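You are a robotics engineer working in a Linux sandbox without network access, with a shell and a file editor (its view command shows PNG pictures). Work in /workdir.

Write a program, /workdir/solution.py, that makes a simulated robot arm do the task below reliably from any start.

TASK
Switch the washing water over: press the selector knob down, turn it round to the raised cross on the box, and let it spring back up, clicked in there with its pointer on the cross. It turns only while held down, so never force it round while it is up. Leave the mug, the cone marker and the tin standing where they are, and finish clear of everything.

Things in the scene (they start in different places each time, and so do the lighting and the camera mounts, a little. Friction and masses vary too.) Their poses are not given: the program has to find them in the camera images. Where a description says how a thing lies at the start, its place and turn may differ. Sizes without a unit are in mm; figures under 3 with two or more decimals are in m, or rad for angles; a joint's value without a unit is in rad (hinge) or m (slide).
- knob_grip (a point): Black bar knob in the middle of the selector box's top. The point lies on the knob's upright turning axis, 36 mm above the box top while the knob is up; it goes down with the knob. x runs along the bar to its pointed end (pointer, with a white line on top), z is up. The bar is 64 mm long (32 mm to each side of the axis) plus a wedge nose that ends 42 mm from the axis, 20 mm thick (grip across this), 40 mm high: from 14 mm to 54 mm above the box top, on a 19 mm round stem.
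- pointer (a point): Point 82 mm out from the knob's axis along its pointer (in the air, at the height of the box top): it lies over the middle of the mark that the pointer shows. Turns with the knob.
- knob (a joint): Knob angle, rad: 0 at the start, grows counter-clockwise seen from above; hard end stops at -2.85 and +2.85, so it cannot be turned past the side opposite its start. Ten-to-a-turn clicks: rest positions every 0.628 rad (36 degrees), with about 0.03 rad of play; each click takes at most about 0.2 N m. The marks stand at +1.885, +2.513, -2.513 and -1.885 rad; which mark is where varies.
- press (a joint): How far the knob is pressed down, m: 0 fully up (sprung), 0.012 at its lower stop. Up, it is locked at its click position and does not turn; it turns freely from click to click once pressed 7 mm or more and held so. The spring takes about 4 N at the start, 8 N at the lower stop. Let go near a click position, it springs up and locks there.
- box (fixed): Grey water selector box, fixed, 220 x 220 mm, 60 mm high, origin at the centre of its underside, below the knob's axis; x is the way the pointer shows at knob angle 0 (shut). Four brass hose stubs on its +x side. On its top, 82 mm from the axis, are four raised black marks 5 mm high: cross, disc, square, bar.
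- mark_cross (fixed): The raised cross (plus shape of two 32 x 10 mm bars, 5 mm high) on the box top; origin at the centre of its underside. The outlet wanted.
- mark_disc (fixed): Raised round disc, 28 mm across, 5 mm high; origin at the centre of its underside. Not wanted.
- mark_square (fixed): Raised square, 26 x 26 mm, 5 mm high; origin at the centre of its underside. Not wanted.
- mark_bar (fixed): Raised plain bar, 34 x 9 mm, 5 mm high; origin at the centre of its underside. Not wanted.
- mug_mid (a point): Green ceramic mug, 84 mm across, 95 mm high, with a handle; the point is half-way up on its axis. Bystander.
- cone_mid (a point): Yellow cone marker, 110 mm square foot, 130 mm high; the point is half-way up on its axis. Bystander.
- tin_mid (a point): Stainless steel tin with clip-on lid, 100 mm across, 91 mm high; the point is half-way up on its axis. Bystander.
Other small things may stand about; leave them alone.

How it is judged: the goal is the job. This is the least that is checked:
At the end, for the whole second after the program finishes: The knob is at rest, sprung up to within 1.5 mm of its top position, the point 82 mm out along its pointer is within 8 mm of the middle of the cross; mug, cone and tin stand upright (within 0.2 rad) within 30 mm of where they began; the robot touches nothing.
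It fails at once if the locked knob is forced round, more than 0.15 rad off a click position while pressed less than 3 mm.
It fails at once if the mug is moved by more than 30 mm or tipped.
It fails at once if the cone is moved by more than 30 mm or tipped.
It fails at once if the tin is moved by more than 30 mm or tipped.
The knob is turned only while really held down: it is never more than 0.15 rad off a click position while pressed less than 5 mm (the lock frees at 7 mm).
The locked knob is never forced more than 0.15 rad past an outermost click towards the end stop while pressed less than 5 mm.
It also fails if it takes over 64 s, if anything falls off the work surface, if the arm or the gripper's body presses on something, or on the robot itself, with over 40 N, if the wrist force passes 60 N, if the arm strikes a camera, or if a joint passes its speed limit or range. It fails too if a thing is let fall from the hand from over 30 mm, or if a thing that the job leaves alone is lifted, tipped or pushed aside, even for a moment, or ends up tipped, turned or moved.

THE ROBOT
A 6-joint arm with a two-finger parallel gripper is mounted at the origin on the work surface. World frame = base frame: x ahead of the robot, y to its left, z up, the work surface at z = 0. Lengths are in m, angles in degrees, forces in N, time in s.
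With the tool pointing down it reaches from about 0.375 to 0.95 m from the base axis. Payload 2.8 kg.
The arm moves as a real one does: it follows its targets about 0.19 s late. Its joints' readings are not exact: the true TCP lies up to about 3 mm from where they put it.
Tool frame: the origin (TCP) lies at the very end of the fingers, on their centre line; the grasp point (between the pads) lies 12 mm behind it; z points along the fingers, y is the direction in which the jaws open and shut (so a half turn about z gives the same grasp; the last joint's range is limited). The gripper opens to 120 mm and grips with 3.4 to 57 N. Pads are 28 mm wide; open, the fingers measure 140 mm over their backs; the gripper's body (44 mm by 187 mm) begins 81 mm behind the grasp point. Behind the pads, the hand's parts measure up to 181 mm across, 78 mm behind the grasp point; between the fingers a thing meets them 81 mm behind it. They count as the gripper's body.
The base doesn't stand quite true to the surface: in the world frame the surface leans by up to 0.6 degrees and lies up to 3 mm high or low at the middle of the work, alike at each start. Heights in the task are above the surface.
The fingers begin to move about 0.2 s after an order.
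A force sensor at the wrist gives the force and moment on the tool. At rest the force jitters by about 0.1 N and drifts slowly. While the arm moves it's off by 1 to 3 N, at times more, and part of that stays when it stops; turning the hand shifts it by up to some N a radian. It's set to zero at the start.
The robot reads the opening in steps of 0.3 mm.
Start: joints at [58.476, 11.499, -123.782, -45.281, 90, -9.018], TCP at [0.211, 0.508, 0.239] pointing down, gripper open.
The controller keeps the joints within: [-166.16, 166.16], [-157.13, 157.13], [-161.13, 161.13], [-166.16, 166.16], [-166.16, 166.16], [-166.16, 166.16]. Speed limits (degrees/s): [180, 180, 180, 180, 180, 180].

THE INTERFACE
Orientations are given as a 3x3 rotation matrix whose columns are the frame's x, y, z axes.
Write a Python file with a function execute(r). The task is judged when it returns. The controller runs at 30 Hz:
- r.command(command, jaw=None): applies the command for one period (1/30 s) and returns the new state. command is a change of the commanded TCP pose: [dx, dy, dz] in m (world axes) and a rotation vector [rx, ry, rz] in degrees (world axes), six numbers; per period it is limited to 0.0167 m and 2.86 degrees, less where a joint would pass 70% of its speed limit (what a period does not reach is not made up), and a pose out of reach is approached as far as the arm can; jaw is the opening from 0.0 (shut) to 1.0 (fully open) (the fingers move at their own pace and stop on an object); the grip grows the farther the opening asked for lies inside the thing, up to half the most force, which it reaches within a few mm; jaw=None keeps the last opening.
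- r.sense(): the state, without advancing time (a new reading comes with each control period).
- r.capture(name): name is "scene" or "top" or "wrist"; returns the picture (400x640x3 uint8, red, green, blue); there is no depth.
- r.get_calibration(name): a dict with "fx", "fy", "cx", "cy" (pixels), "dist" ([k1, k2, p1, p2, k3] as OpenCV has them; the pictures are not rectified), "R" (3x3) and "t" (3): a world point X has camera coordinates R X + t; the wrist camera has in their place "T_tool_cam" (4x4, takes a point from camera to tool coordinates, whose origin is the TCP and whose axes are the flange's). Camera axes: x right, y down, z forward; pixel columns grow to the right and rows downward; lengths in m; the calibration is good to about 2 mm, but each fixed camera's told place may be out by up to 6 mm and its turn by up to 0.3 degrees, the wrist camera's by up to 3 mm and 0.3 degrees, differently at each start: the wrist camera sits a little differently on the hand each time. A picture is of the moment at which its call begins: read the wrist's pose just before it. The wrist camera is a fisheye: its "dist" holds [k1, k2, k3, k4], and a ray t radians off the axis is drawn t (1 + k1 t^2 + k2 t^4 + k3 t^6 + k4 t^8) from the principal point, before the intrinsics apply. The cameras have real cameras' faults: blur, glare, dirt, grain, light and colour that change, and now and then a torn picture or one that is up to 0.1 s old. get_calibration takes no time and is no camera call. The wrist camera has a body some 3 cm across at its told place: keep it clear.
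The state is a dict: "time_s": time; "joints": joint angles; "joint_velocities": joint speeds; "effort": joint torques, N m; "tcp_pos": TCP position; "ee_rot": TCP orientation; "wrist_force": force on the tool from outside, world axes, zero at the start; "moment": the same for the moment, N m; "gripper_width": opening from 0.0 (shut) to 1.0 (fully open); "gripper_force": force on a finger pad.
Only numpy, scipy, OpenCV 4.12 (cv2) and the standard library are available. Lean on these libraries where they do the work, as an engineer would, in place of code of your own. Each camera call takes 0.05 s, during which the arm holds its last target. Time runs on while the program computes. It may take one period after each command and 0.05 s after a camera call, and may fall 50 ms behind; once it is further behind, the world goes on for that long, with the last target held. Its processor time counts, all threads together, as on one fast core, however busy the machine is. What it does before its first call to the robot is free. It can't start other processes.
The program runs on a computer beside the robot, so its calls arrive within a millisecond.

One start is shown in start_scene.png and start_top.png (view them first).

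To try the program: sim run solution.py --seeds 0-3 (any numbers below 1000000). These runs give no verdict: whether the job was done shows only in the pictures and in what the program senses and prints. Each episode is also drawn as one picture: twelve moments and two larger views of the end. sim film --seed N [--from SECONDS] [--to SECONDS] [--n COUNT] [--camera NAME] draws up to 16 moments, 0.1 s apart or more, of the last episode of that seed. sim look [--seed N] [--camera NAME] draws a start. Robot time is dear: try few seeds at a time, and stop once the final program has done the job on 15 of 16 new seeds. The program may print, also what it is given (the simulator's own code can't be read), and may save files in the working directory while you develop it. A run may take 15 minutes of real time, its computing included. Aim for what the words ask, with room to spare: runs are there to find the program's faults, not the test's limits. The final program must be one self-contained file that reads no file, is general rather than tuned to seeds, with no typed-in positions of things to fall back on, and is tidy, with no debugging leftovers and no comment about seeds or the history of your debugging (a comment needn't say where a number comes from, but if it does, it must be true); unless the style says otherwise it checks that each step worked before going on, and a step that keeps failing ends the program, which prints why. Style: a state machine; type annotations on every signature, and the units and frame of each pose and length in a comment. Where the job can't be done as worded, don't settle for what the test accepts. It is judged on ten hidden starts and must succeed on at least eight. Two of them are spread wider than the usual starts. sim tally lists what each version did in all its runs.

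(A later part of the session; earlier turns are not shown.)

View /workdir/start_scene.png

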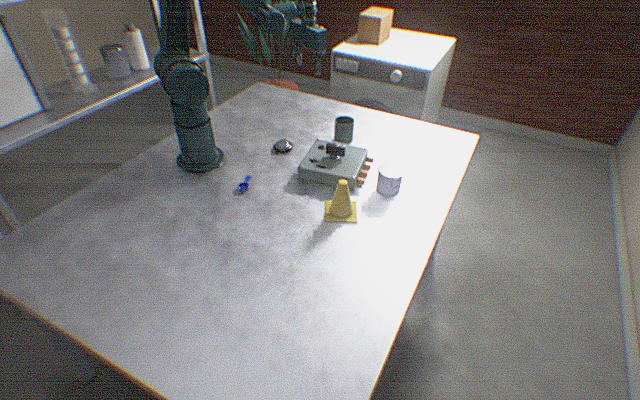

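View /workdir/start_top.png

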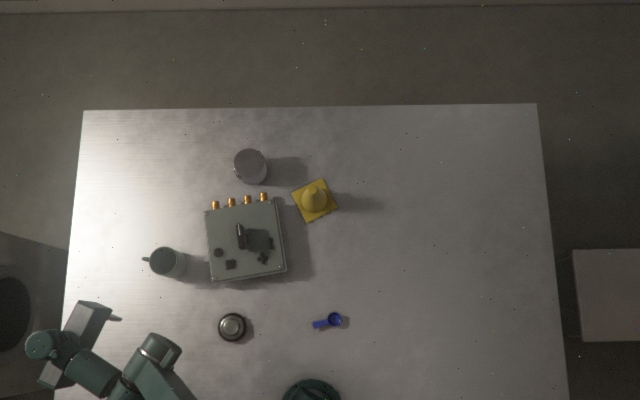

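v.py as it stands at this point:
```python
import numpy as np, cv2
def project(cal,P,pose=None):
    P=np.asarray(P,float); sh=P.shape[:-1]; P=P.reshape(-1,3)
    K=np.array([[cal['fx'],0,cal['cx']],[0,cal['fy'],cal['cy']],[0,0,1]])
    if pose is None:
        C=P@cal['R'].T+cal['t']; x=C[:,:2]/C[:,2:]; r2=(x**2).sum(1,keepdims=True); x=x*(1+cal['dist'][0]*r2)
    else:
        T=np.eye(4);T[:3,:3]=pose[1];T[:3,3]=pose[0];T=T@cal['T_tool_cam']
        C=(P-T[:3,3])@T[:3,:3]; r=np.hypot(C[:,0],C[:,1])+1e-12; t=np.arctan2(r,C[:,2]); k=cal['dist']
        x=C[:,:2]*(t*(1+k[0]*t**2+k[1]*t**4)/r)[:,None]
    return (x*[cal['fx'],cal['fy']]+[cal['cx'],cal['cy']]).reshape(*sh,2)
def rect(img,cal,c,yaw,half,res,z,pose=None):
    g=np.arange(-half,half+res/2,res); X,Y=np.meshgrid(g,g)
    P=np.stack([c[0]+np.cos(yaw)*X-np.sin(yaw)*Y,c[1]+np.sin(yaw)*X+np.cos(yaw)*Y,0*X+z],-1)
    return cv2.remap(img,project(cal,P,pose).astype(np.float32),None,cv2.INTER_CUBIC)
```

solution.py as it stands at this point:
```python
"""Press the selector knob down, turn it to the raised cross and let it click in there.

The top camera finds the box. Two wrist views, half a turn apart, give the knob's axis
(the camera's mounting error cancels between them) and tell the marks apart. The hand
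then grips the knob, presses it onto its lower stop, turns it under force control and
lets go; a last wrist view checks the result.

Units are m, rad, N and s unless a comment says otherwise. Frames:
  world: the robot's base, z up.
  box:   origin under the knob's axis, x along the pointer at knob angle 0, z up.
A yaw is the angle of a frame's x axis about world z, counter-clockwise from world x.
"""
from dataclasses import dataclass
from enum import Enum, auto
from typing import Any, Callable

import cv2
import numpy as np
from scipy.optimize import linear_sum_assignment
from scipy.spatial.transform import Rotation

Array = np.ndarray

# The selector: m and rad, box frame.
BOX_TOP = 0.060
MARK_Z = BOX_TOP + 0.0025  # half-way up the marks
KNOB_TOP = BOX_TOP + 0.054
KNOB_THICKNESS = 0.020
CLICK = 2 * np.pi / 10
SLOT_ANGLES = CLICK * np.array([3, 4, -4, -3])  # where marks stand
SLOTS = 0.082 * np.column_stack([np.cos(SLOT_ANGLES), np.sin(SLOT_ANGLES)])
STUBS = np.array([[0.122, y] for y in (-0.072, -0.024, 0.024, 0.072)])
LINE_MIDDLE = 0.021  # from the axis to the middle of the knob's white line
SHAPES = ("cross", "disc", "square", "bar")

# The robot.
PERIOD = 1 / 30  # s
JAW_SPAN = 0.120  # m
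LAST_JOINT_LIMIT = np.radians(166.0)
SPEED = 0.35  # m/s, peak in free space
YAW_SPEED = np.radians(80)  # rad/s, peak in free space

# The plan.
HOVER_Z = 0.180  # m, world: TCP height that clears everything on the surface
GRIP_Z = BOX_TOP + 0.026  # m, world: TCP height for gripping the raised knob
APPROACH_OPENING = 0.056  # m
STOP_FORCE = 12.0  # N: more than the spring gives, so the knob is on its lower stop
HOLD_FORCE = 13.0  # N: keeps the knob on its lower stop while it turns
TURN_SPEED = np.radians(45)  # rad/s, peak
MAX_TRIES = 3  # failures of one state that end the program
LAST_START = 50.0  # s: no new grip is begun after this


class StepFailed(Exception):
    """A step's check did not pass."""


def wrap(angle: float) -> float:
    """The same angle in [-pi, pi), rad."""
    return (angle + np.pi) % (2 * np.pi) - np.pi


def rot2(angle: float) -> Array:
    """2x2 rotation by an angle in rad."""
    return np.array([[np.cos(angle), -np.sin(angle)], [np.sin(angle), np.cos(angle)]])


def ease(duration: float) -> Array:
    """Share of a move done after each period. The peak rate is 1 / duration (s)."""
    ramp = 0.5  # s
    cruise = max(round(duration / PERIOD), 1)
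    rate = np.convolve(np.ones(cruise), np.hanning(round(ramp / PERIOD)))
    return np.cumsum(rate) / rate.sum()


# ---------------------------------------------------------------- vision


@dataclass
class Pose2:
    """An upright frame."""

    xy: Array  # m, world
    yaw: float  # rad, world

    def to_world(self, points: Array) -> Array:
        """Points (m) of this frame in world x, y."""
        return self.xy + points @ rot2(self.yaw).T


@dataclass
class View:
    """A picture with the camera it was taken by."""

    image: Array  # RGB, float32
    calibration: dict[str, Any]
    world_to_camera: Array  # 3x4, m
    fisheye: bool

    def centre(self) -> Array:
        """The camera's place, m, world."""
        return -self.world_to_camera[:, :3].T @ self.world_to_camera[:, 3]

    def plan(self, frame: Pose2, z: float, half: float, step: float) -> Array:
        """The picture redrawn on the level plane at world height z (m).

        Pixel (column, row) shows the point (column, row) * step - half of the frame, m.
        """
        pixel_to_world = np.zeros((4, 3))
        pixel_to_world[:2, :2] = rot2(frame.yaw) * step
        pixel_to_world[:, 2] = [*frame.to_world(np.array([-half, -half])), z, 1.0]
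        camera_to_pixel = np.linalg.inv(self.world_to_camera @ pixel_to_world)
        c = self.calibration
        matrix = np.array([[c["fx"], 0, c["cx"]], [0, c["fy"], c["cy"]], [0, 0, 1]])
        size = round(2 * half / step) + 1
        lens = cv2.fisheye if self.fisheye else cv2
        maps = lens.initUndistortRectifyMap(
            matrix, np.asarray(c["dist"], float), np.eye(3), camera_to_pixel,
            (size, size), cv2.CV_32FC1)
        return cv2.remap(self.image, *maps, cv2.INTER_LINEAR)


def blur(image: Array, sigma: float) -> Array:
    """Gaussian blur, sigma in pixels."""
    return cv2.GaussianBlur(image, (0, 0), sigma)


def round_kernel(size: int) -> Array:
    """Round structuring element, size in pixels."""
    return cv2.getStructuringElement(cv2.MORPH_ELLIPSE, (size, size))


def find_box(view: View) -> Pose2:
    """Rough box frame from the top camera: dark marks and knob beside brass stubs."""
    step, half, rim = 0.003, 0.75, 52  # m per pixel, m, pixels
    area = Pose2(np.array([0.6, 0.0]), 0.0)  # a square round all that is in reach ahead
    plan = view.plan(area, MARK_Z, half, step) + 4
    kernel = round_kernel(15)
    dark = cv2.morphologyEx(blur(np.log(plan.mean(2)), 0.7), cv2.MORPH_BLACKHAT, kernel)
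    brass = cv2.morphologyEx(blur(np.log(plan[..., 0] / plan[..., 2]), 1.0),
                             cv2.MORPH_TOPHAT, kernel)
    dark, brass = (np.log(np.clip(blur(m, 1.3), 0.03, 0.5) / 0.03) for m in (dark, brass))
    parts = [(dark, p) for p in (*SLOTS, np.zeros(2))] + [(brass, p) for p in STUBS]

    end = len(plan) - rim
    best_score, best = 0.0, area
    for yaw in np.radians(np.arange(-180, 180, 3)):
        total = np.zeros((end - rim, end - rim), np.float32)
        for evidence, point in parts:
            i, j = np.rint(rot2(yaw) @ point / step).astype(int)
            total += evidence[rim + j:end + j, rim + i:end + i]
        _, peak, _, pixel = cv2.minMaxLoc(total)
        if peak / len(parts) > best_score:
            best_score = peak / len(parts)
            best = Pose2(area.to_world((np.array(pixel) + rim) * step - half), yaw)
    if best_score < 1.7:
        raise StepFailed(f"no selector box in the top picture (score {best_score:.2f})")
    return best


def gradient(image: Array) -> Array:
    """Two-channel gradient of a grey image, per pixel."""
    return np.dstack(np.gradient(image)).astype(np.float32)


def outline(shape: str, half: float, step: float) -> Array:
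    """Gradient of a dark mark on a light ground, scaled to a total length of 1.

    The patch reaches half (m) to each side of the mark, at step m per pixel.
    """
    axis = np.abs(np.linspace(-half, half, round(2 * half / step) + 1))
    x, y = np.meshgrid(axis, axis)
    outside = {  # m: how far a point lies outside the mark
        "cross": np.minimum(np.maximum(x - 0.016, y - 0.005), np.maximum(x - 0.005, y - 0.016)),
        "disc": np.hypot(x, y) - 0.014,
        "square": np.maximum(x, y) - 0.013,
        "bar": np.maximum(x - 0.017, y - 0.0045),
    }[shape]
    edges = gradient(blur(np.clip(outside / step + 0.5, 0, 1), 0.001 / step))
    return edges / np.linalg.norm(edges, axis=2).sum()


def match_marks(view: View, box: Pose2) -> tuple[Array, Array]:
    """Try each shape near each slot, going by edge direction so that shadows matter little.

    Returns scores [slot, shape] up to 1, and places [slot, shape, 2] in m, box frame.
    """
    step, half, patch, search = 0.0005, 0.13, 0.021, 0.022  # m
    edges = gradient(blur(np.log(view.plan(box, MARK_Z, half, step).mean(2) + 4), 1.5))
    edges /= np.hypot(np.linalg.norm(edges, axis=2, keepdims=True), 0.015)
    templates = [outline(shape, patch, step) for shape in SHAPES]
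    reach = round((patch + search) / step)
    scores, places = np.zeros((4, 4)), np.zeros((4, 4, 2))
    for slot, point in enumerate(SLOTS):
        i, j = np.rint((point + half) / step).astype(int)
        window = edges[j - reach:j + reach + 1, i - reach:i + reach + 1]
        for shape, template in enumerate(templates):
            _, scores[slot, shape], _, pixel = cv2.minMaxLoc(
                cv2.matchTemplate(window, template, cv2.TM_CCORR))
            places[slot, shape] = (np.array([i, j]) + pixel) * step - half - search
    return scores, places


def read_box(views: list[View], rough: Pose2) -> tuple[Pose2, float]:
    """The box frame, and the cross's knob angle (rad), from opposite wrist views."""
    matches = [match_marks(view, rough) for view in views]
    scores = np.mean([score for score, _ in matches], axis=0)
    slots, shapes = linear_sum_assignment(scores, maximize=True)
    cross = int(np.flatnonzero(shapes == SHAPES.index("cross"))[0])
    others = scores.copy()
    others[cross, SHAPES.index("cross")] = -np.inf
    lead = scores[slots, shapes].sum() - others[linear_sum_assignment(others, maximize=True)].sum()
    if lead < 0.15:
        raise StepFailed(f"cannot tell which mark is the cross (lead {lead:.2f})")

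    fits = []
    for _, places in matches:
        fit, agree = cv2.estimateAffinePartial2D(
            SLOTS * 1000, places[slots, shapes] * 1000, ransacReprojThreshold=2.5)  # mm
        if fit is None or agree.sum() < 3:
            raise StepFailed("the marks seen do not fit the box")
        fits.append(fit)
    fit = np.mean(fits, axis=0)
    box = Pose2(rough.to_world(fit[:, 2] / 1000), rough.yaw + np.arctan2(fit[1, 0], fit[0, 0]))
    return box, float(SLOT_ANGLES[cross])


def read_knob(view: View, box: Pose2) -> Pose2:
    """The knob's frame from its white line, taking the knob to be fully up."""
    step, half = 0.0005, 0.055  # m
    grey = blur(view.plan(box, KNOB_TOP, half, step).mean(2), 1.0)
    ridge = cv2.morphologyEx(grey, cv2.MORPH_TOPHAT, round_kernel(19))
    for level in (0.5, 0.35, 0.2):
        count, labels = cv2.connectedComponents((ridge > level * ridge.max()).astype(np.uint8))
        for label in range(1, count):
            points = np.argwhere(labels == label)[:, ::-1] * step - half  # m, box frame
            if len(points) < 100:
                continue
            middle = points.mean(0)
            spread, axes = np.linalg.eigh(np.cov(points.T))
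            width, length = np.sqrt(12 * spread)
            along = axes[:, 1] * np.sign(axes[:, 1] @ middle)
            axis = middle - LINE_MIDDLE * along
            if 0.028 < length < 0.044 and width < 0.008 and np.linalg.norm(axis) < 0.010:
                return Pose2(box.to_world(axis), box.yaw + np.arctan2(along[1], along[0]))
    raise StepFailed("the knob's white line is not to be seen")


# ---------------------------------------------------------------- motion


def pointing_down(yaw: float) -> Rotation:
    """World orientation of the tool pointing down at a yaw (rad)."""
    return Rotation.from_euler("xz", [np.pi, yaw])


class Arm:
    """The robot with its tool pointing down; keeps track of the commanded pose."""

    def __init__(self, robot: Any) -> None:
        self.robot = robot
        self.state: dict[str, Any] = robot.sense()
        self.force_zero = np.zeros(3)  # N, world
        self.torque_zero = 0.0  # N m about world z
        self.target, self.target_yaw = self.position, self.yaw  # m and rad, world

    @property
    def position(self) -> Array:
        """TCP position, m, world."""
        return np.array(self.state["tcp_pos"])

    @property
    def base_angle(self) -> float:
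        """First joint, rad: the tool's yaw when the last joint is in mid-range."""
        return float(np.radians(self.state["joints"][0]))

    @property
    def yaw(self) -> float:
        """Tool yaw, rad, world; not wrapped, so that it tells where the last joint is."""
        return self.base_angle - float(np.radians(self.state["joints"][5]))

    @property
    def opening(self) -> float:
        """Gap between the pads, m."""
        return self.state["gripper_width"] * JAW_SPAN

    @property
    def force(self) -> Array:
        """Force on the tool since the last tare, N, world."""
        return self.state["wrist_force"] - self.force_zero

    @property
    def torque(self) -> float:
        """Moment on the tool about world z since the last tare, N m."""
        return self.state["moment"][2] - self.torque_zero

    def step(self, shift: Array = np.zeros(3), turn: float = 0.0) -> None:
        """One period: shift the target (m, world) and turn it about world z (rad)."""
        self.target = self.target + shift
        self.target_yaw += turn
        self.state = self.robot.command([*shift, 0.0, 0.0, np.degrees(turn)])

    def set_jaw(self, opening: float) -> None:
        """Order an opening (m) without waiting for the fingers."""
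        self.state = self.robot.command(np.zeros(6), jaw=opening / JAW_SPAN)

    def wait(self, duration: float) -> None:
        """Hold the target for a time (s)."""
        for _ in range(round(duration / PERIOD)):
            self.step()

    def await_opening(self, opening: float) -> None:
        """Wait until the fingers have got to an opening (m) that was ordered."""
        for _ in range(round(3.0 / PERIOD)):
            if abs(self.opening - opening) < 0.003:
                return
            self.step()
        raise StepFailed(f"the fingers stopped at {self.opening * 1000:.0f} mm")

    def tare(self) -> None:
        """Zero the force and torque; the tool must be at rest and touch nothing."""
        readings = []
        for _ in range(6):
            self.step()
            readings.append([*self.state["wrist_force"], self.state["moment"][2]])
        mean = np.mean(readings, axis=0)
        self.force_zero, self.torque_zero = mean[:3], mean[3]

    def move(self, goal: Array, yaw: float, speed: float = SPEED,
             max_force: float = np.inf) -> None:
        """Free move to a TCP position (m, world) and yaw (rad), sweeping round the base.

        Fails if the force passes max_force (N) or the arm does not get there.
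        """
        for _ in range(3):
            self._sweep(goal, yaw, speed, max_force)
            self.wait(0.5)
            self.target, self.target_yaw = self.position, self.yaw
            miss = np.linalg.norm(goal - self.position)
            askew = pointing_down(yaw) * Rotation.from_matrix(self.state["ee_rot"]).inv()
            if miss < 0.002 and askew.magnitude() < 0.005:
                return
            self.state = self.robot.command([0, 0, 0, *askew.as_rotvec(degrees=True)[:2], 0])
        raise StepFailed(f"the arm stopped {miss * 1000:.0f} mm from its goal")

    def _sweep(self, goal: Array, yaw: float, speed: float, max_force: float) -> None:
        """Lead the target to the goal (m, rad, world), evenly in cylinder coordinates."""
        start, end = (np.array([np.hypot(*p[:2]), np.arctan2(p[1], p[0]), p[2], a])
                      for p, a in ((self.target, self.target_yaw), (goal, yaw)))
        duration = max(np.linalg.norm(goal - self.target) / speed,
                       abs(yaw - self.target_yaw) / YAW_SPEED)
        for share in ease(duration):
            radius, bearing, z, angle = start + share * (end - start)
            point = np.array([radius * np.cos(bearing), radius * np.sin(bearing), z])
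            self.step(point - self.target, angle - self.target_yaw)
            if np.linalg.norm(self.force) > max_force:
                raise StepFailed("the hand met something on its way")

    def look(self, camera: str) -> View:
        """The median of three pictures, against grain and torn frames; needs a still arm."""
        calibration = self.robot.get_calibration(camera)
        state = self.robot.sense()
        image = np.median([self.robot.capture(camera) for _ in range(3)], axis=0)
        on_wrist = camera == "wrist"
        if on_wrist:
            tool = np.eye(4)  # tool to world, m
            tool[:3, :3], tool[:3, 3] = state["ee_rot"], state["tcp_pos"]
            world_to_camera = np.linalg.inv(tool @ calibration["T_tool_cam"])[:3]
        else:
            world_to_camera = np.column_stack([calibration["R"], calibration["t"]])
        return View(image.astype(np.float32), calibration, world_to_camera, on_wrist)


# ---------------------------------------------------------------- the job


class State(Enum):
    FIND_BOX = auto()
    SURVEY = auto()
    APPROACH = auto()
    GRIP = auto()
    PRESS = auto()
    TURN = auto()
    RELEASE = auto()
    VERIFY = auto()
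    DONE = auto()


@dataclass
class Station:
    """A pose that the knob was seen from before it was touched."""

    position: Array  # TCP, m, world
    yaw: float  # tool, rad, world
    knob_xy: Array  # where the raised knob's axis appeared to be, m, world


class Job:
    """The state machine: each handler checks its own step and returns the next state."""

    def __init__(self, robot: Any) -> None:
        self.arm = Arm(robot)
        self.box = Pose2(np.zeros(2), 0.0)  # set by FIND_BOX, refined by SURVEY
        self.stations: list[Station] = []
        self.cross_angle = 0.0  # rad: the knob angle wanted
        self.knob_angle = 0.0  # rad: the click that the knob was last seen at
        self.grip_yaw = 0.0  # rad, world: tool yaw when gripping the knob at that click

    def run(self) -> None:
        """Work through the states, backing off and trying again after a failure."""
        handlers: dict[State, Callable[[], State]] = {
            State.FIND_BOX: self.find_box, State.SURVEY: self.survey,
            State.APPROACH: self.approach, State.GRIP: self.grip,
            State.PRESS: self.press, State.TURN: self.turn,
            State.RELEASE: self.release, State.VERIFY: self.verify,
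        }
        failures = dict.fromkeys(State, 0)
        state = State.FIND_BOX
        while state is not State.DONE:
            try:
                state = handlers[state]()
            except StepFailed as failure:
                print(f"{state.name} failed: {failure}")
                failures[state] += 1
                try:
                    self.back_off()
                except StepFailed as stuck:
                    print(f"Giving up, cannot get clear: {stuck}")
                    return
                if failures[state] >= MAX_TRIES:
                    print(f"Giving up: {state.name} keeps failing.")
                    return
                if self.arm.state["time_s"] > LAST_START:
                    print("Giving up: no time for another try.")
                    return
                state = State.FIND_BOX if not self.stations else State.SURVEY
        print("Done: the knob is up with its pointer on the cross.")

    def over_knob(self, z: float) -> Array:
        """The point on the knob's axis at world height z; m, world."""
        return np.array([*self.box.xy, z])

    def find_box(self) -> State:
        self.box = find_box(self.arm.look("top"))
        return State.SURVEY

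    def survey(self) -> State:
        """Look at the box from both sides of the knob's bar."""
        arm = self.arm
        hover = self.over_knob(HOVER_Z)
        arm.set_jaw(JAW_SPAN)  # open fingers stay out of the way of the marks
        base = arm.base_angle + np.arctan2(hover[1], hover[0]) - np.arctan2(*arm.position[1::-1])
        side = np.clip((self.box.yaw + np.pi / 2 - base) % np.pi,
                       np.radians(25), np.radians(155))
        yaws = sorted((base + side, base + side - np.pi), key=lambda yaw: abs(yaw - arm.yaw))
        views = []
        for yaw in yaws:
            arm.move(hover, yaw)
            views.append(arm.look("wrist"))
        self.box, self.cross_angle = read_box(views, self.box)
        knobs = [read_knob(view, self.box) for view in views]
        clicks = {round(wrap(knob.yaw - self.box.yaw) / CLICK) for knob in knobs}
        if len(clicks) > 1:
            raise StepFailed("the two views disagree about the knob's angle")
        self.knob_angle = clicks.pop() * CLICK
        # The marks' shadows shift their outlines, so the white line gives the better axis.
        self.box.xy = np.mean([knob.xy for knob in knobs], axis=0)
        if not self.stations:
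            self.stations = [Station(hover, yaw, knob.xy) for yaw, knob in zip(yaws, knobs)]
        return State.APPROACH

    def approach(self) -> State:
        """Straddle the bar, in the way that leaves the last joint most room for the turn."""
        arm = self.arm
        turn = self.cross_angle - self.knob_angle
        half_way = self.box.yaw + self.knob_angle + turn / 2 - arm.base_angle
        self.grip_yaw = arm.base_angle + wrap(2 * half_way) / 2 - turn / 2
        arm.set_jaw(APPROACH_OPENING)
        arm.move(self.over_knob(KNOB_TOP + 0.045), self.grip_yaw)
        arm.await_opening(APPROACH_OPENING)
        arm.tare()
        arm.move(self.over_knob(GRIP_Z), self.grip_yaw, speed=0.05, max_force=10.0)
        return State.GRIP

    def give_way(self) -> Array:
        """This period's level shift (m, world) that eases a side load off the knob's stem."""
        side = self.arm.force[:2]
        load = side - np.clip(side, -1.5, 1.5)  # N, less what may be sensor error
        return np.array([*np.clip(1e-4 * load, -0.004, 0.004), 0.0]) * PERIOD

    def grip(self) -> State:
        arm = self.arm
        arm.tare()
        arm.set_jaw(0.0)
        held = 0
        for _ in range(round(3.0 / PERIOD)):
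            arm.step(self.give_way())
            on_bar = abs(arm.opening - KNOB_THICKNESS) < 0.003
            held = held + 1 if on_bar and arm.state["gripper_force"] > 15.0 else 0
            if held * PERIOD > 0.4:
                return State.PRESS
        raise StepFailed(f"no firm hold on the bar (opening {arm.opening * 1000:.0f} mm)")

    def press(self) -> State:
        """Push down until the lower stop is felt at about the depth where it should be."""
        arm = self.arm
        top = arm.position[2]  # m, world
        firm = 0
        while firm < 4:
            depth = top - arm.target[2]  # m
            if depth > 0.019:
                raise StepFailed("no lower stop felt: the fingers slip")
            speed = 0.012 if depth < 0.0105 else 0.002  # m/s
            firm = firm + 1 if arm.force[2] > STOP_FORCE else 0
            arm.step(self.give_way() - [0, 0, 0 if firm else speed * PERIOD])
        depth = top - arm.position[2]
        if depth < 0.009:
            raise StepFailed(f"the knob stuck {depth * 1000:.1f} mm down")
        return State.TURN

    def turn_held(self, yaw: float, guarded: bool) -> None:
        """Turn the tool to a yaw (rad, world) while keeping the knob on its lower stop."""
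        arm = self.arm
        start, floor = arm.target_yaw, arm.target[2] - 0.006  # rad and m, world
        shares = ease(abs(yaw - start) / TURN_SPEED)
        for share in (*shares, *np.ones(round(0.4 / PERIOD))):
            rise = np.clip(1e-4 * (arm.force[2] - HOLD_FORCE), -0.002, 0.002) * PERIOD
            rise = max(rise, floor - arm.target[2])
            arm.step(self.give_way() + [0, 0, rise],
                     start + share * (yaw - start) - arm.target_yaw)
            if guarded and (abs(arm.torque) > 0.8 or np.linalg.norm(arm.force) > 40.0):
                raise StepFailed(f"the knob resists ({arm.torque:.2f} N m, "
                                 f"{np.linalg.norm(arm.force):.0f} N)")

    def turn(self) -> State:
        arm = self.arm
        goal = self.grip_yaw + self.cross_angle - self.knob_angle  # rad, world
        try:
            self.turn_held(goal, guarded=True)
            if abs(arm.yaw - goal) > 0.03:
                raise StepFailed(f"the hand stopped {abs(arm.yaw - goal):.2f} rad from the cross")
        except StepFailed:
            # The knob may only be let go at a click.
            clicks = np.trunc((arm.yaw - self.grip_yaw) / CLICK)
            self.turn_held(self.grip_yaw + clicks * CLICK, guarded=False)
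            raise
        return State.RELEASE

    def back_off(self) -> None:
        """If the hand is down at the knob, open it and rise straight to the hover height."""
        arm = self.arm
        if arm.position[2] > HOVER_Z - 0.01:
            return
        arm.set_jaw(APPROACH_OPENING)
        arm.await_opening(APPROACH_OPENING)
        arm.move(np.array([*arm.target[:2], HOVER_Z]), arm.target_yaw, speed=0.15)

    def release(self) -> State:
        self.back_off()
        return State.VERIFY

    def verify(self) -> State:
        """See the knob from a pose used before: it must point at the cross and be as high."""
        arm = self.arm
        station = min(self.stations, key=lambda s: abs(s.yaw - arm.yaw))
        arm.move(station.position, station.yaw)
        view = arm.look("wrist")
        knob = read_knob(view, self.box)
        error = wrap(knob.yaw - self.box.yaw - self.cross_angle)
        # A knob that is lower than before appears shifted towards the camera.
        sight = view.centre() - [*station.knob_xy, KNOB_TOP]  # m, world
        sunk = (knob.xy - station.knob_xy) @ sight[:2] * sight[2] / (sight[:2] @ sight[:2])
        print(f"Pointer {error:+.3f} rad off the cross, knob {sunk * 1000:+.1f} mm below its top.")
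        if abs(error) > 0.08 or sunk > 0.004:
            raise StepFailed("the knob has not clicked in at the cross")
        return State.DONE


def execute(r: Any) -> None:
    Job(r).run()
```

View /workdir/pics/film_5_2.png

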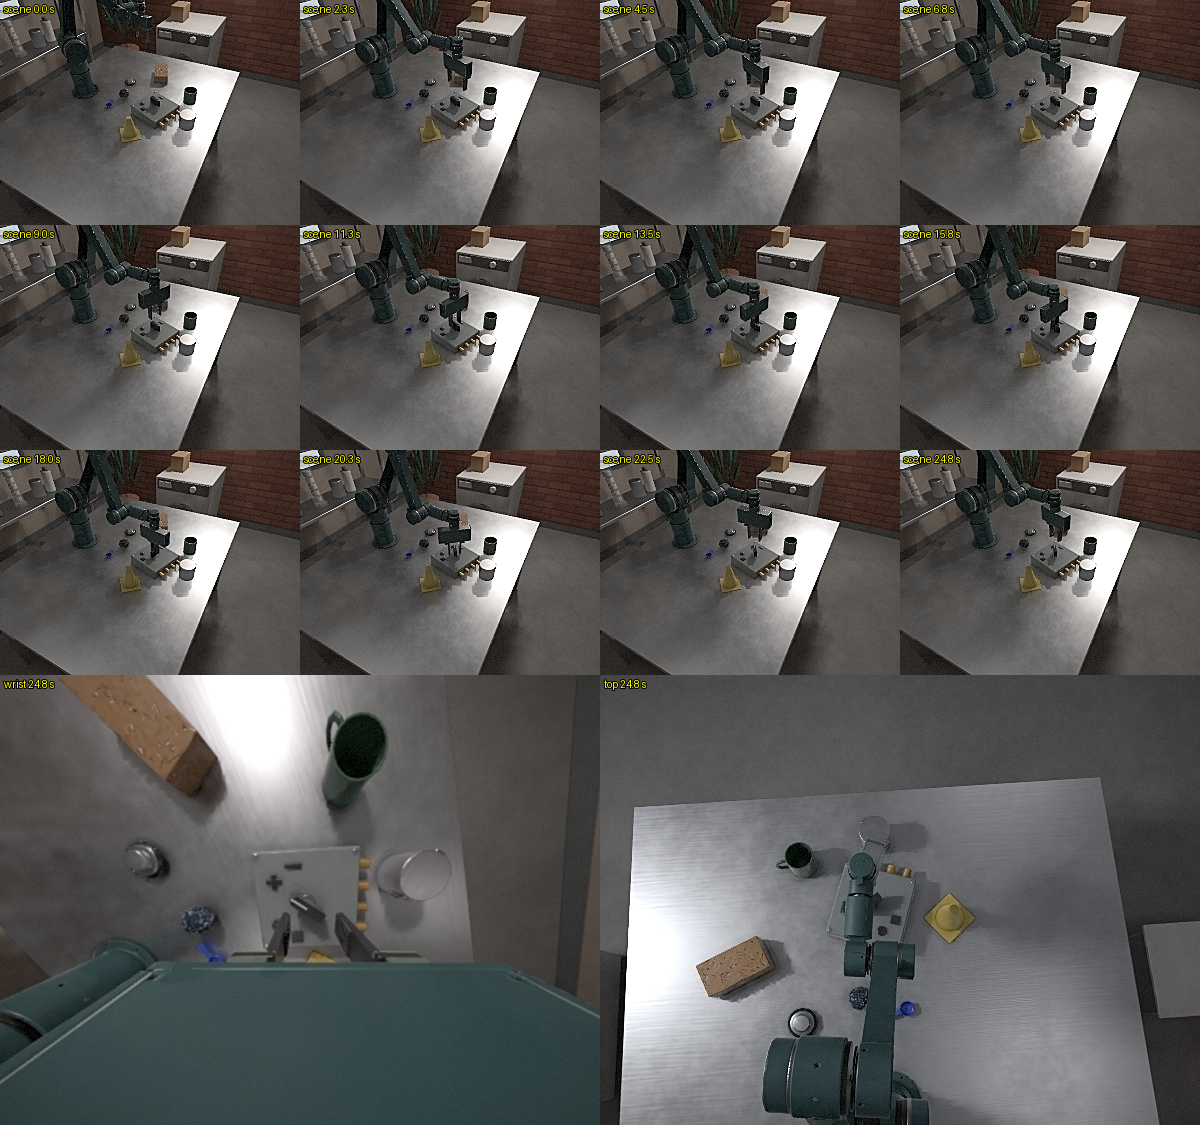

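```bash
cd /workdir; sim run dev.py --seeds 0,4,7 | grep -v drawn; cat > ana.py <<'E'
import solution as S,pickle,glob,sys,numpy as np,cv2
np.set_printoptions(precision=1,suppress=True,linewidth=170)
rows=[]
for f in sorted(glob.glob('d/r_*'))[int(sys.argv[1]):]:
    L,V=pickle.load(open(f,'rb'));V=[S.View(v[0].astype(np.float32),*v[1:]) for v in V]
    b=S.find_box(V[0]);box,a=S.read_box(V[1:3],b);K=[S.read_knob(v,box) for v in V[1:]]
    box.xy=(K[0].xy+K[1].xy)/2
    ref=int(np.argmin([np.linalg.norm(v.centre()-V[-1].centre()) for v in V[1:3]]))
    T=[l for l in L if l[0]=='turn'];G=[l for l in L if l[0]=='grip']
    F=np.array([l[1]['wrist_force']-l[4] for l in T]);z=np.array([G[-1][1]['tcp_pos'][2]-l[1]['tcp_pos'][2] for l in T])*1e3
    print(f[13:],f'a {a:.2f} rough',(b.xy-box.xy)*1e3,'ref',ref,'shift',S.rot2(-box.yaw)@(K[-1].xy-K[ref].xy)*1e3,f'depth {z.min():.1f}..{z.max():.1f} Fz {F[:,2].min():.0f}..{F[:,2].max():.0f} Fxy {np.hypot(*F[:,:2].T).max():.0f} Mz {max(abs(l[1]["moment"][2]-l[5]) for l in T):.2f} j6 {max(abs(l[1]["joints"][5]) for l in L):.0f}')
    ims=[]
    for v,z,h in((V[1+ref],.114,.05),(V[-1],.114,.05),(V[-1],.0625,.125)):
        im=v.plan(box,z,h,h/150);ims.append((im/np.percentile(im,99.5)*255).clip(0,255).astype(np.uint8))
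    rows.append(np.hstack(ims))
if len(rows)%2: rows.append(rows[0]*0)
cv2.imwrite('m.png',np.vstack([np.hstack(rows[i:i+2]) for i in range(0,len(rows),2)])[...,::-1])
E
python3 ana.py 0
```

View /workdir/m.png

```text
seed 0: ran (26.22 s, 0.06 s of it while the program computed)
  peaks (forces smoothed over 0.04 s; joint_speed as a share of its limit): {'wrist_N': 17.82, 'joint_speed': 0.45}
  printed:
    Pointer +0.004 rad off the cross, knob -0.4 mm below its top.
    Done: the knob is up with its pointer on the cross.
    /workdir/d/r_1799215313_0.590_-0.122.pkl yaw -26.6 cross -2.51
seed 4: ran (25.3 s, 0.2 s of it while the program computed)
  peaks (forces smoothed over 0.04 s; joint_speed as a share of its limit): {'wrist_N': 16.33, 'joint_speed': 0.45}
  printed:
    Pointer +0.000 rad off the cross, knob -6.8 mm below its top.
    Done: the knob is up with its pointer on the cross.
    /workdir/d/r_1799215310_0.646_0.012.pkl yaw -36.8 cross 2.51
seed 7: ran (22.62 s, 0.12 s of it while the program computed)
  peaks (forces smoothed over 0.04 s; joint_speed as a share of its limit): {'wrist_N': 19.61, 'joint_speed': 0.45}
  printed:
    Pointer +0.006 rad off the cross, knob -4.9 mm below its top.
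    Done: the knob is up with its pointer on the cross.
    /workdir/d/r_1799215308_0.454_0.222.pkl yaw -20.6 cross 1.88
3 run
6_0.564_0.012.pkl a 2.51 rough [3.1 5.7] ref 0 shift [ 2.3 -1. ] depth 12.1..12.2 Fz 8..15 Fxy 9 Mz 0.19 j6 134
8_0.454_0.222.pkl a 1.88 rough [-7.2 -2.6] ref 0 shift [ 1.5 -1.1] depth 12.0..12.1 Fz 9..17 Fxy 11 Mz 0.19 j6 127
0_0.646_0.012.pkl a 2.51 rough [-10.    2.6] ref 0 shift [ 2.8 -1.1] depth 12.0..12.2 Fz 7..14 Fxy 9 Mz 0.19 j6 123
3_0.590_-0.122.pkl a -2.51 rough [1.5 2.1] ref 1 shift [1.2 0.4] depth 12.1..12.2 Fz 7..15 Fxy 9 Mz 0.18 j6 151
```

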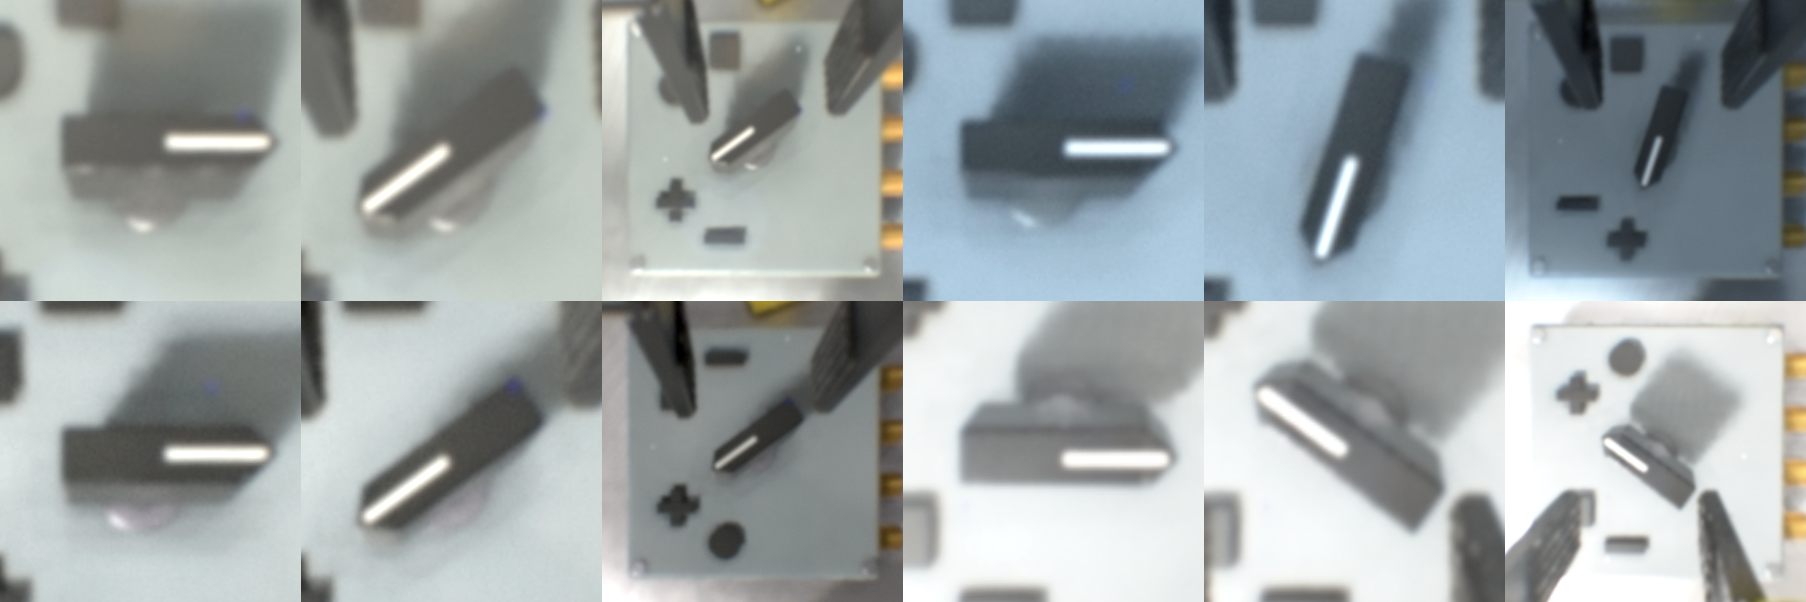

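```bash
cd /workdir; python3 - <<'E'
s=open('solution.py').read()
def rep(a,b):
    global s
    assert s.count(a)==1,a
    s=s.replace(a,b)
rep("LINE_MIDDLE = 0.021","LINE_MIDDLE = 0.020")
rep("LAST_JOINT_LIMIT = np.radians(166.0)\n","")
rep("LAST_START = 50.0  # s: no new grip is begun after this","LAST_START = 40.0  # s: a new try begun later than this might not end in time")
rep('''def rot2(''','''def bearing(point: Array) -> float:
    """Direction of a point or vector from the origin, rad about z, in the point's frame."""
    return float(np.arctan2(point[1], point[0]))


def rot2(''')
rep("rough.yaw + np.arctan2(fit[1, 0], fit[0, 0])","rough.yaw + bearing(fit[:, 0])")
rep("box.yaw + np.arctan2(along[1], along[0])","box.yaw + bearing(along)")
rep("np.arctan2(p[1], p[0]), p[2]","bearing(p), p[2]")
rep("""            radius, bearing, z, angle = start + share * (end - start)
            point = np.array([radius * np.cos(bearing), radius * np.sin(bearing), z])""",
"""            radius, swing, z, angle = start + share * (end - start)
            point = np.array([radius * np.cos(swing), radius * np.sin(swing), z])""")
rep('''    raise StepFailed("the knob's white line is not to be seen")
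''','''    raise StepFailed("the knob's white line is not to be seen")


def sinking(before: Pose2, after: Pose2, camera: Array) -> float:
    """How much lower (m) the knob is after its turn, seen twice from one place (m, world).

    A lower knob appears shifted towards the camera. An error in LINE_MIDDLE shifts it
    along the chord of the turn, so both are solved for.
    """
    chord = (rot2(after.yaw) - rot2(before.yaw))[:, 0]
    parallax = (camera[:2] - before.xy) / (camera[2] - KNOB_TOP)
    causes = np.linalg.lstsq(np.column_stack([parallax, chord]), after.xy - before.xy, rcond=0.02)
    return float(causes[0][0])
''')
rep("    knob_xy: Array  # where the raised knob's axis appeared to be, m, world","    knob: Pose2  # how the raised knob appeared from there")
rep("Station(hover, yaw, knob.xy)","Station(hover, yaw, knob)")
rep("""        # A knob that is lower than before appears shifted towards the camera.
        sight = view.centre() - [*station.knob_xy, KNOB_TOP]  # m, world
        sunk = (knob.xy - station.knob_xy) @ sight[:2] * sight[2] / (sight[:2] @ sight[:2])
""","""        sunk = sinking(station.knob, knob, view.centre())
""")
rep("""        arm.move(station.position""","""        arm.set_jaw(JAW_SPAN)
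        arm.move(station.position""")
rep("""        self.stations: list[Station] = []
""","""        self.failures = dict.fromkeys(State, 0)
        self.stations: list[Station] = []
""")
rep("        failures = dict.fromkeys(State, 0)\n        state","        state")
rep("                failures[state] += 1","                self.failures[state] += 1")
rep("if failures[state] >=","if self.failures[state] >=")
rep("                state = State.FIND_BOX if not self.stations else State.SURVEY\n","                if state is not State.FIND_BOX:\n                    state = State.SURVEY\n")
rep("""        self.box = find_box(self.arm.look("top"))
""","""        \"\"\"Find the box roughly; after a failure, swing aside first in case the arm hides it.\"\"\"
        arm = self.arm
        if self.failures[State.FIND_BOX]:
            swing = np.copysign(0.25, bearing(arm.position))  # rad about world z
            arm.move(np.array([*rot2(swing) @ arm.position[:2], arm.position[2]]), arm.yaw + swing)
        self.box = find_box(arm.look("top"))
""")
rep('''both sides of the knob's bar."""''','''both sides; after a failure, from somewhat different angles."""''')
rep("""        base = arm.base_angle + np.arctan2(hover[1], hover[0]) - np.arctan2(*arm.position[1::-1])
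        side = np.clip((self.box.yaw + np.pi / 2 - base) % np.pi,
""","""        base = arm.base_angle + bearing(hover) - bearing(arm.position)  # rad, once over the knob
        skew = (0.0, 0.3, -0.3)[self.failures[State.SURVEY] % 3]  # rad
        side = np.clip((self.box.yaw + np.pi / 2 + skew - base) % np.pi,
""")
rep("speed = 0.012 if depth < 0.0105","speed = 0.008 if depth < 0.011")
rep("""        start, floor = arm.target_yaw, arm.target[2] - 0.006  # rad and m, world
""","""        start, level = arm.target_yaw, arm.position[2]  # rad and m, world
""")
rep("""            rise = max(rise, floor - arm.target[2])
""","")
rep("""            if guarded and (abs(arm.torque) > 0.8 or np.linalg.norm(arm.force) > 40.0):
                raise StepFailed(f"the knob resists ({arm.torque:.2f} N m, "
                                 f"{np.linalg.norm(arm.force):.0f} N)")
""","""            if not guarded:
                continue
            if abs(arm.torque) > 0.5 or np.linalg.norm(arm.force) > 40.0:
                raise StepFailed(f"the knob resists ({arm.torque:.2f} N m, "
                                 f"{np.linalg.norm(arm.force):.0f} N)")
            if abs(arm.position[2] - level) > 0.003:
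                raise StepFailed("the hand has left the height of the lower stop")
""")
rep("""    def grip(self) -> State:
""","""    def grip(self) -> State:
        \"\"\"Shut the fingers until they hold something as thick as the bar.\"\"\"
""")
rep("""    def turn(self) -> State:
""","""    def turn(self) -> State:
        \"\"\"Turn the held knob to the cross.\"\"\"
""")
rep("""    def release(self) -> State:
""","""    def release(self) -> State:
        \"\"\"Let the knob spring up, and get clear of it.\"\"\"
""")
open('solution.py','w').write(s)
E
cat > off3.py <<'E'
import solution as S,pickle,glob,numpy as np
for f in sorted(glob.glob('d/r_*')):
    L,V=pickle.load(open(f,'rb'));V=[S.View(v[0].astype(np.float32),*v[1:]) for v in V]
    b=S.find_box(V[0]);box,a=S.read_box(V[1:3],b);K=[S.read_knob(v,box) for v in V[1:]]
    ref=int(np.argmin([np.linalg.norm(v.centre()-V[-1].centre()) for v in V[1:3]]))
    v=V[-1];M=v.world_to_camera.copy()
    print(round(S.sinking(K[ref],K[-1],v.centre())*1e3,1))
E
python3 off3.py; rm pics/look*; for s in $(seq 100 123); do sim look --seed $s --camera top; done >/dev/null; python3 - <<'E'
import solution as S,pickle,glob,numpy as np,cv2
src=open('solution.py').read().replace("    if best_score < 1.7:","    print(round(best_score,2),best.xy.round(2),round(np.degrees(best.yaw)))\n    if best_score < 1.7:")
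import types,sys;M=types.ModuleType('M');sys.modules['M']=M;exec(src,M.__dict__)
from v import project
c=pickle.load(open(glob.glob('d/start*')[0],'rb'))['top'][0];T=[]
for f in sorted(glob.glob('pics/look*')):
    im=cv2.imread(f);b=M.find_box(M.View(im[...,::-1].astype(np.float32),c,np.c_[c['R'],c['t']],False))
    for p in project(c,np.c_[b.to_world(np.r_[M.SLOTS,M.STUBS]),np.full(8,.062)]): cv2.circle(im,tuple(np.rint(p).astype(int).tolist()),1,(0,0,255),-1)
    T.append(im[90:370,120:450])
cv2.imwrite('m.png',np.vstack([np.hstack(T[i:i+6]) for i in range(0,24,6)]))
E
```

View /workdir/m.png

```text
-0.7
-0.3
-0.8
-0.0
2.78 [ 0.61 -0.15] -9
2.76 [0.59 0.01] -39
2.72 [ 0.62 -0.15] 33
2.81 [0.53 0.07] -36
2.67 [0.63 0.12] -21
2.72 [ 0.55 -0.05] -9
2.79 [ 0.58 -0.03] -12
2.59 [0.53 0.1 ] -30
2.76 [0.52 0.02] -3
2.69 [0.61 0.09] -6
2.74 [ 0.5  -0.13] 24
2.74 [0.62 0.04] -24
2.73 [ 0.5  -0.07] 12
2.76 [ 0.63 -0.12] -9
2.63 [0.57 0.01] 24
2.29 [0.53 0.1 ] 12
2.76 [ 0.53 -0.17] -6
2.55 [0.55 0.19] -9
2.72 [0.63 0.09] -24
2.37 [ 0.54 -0.17] -6
2.78 [ 0.51 -0.1 ] 0
2.76 [ 0.63 -0.1 ] -42
2.35 [ 0.46 -0.23] -30
2.81 [0.6  0.07] -42
```

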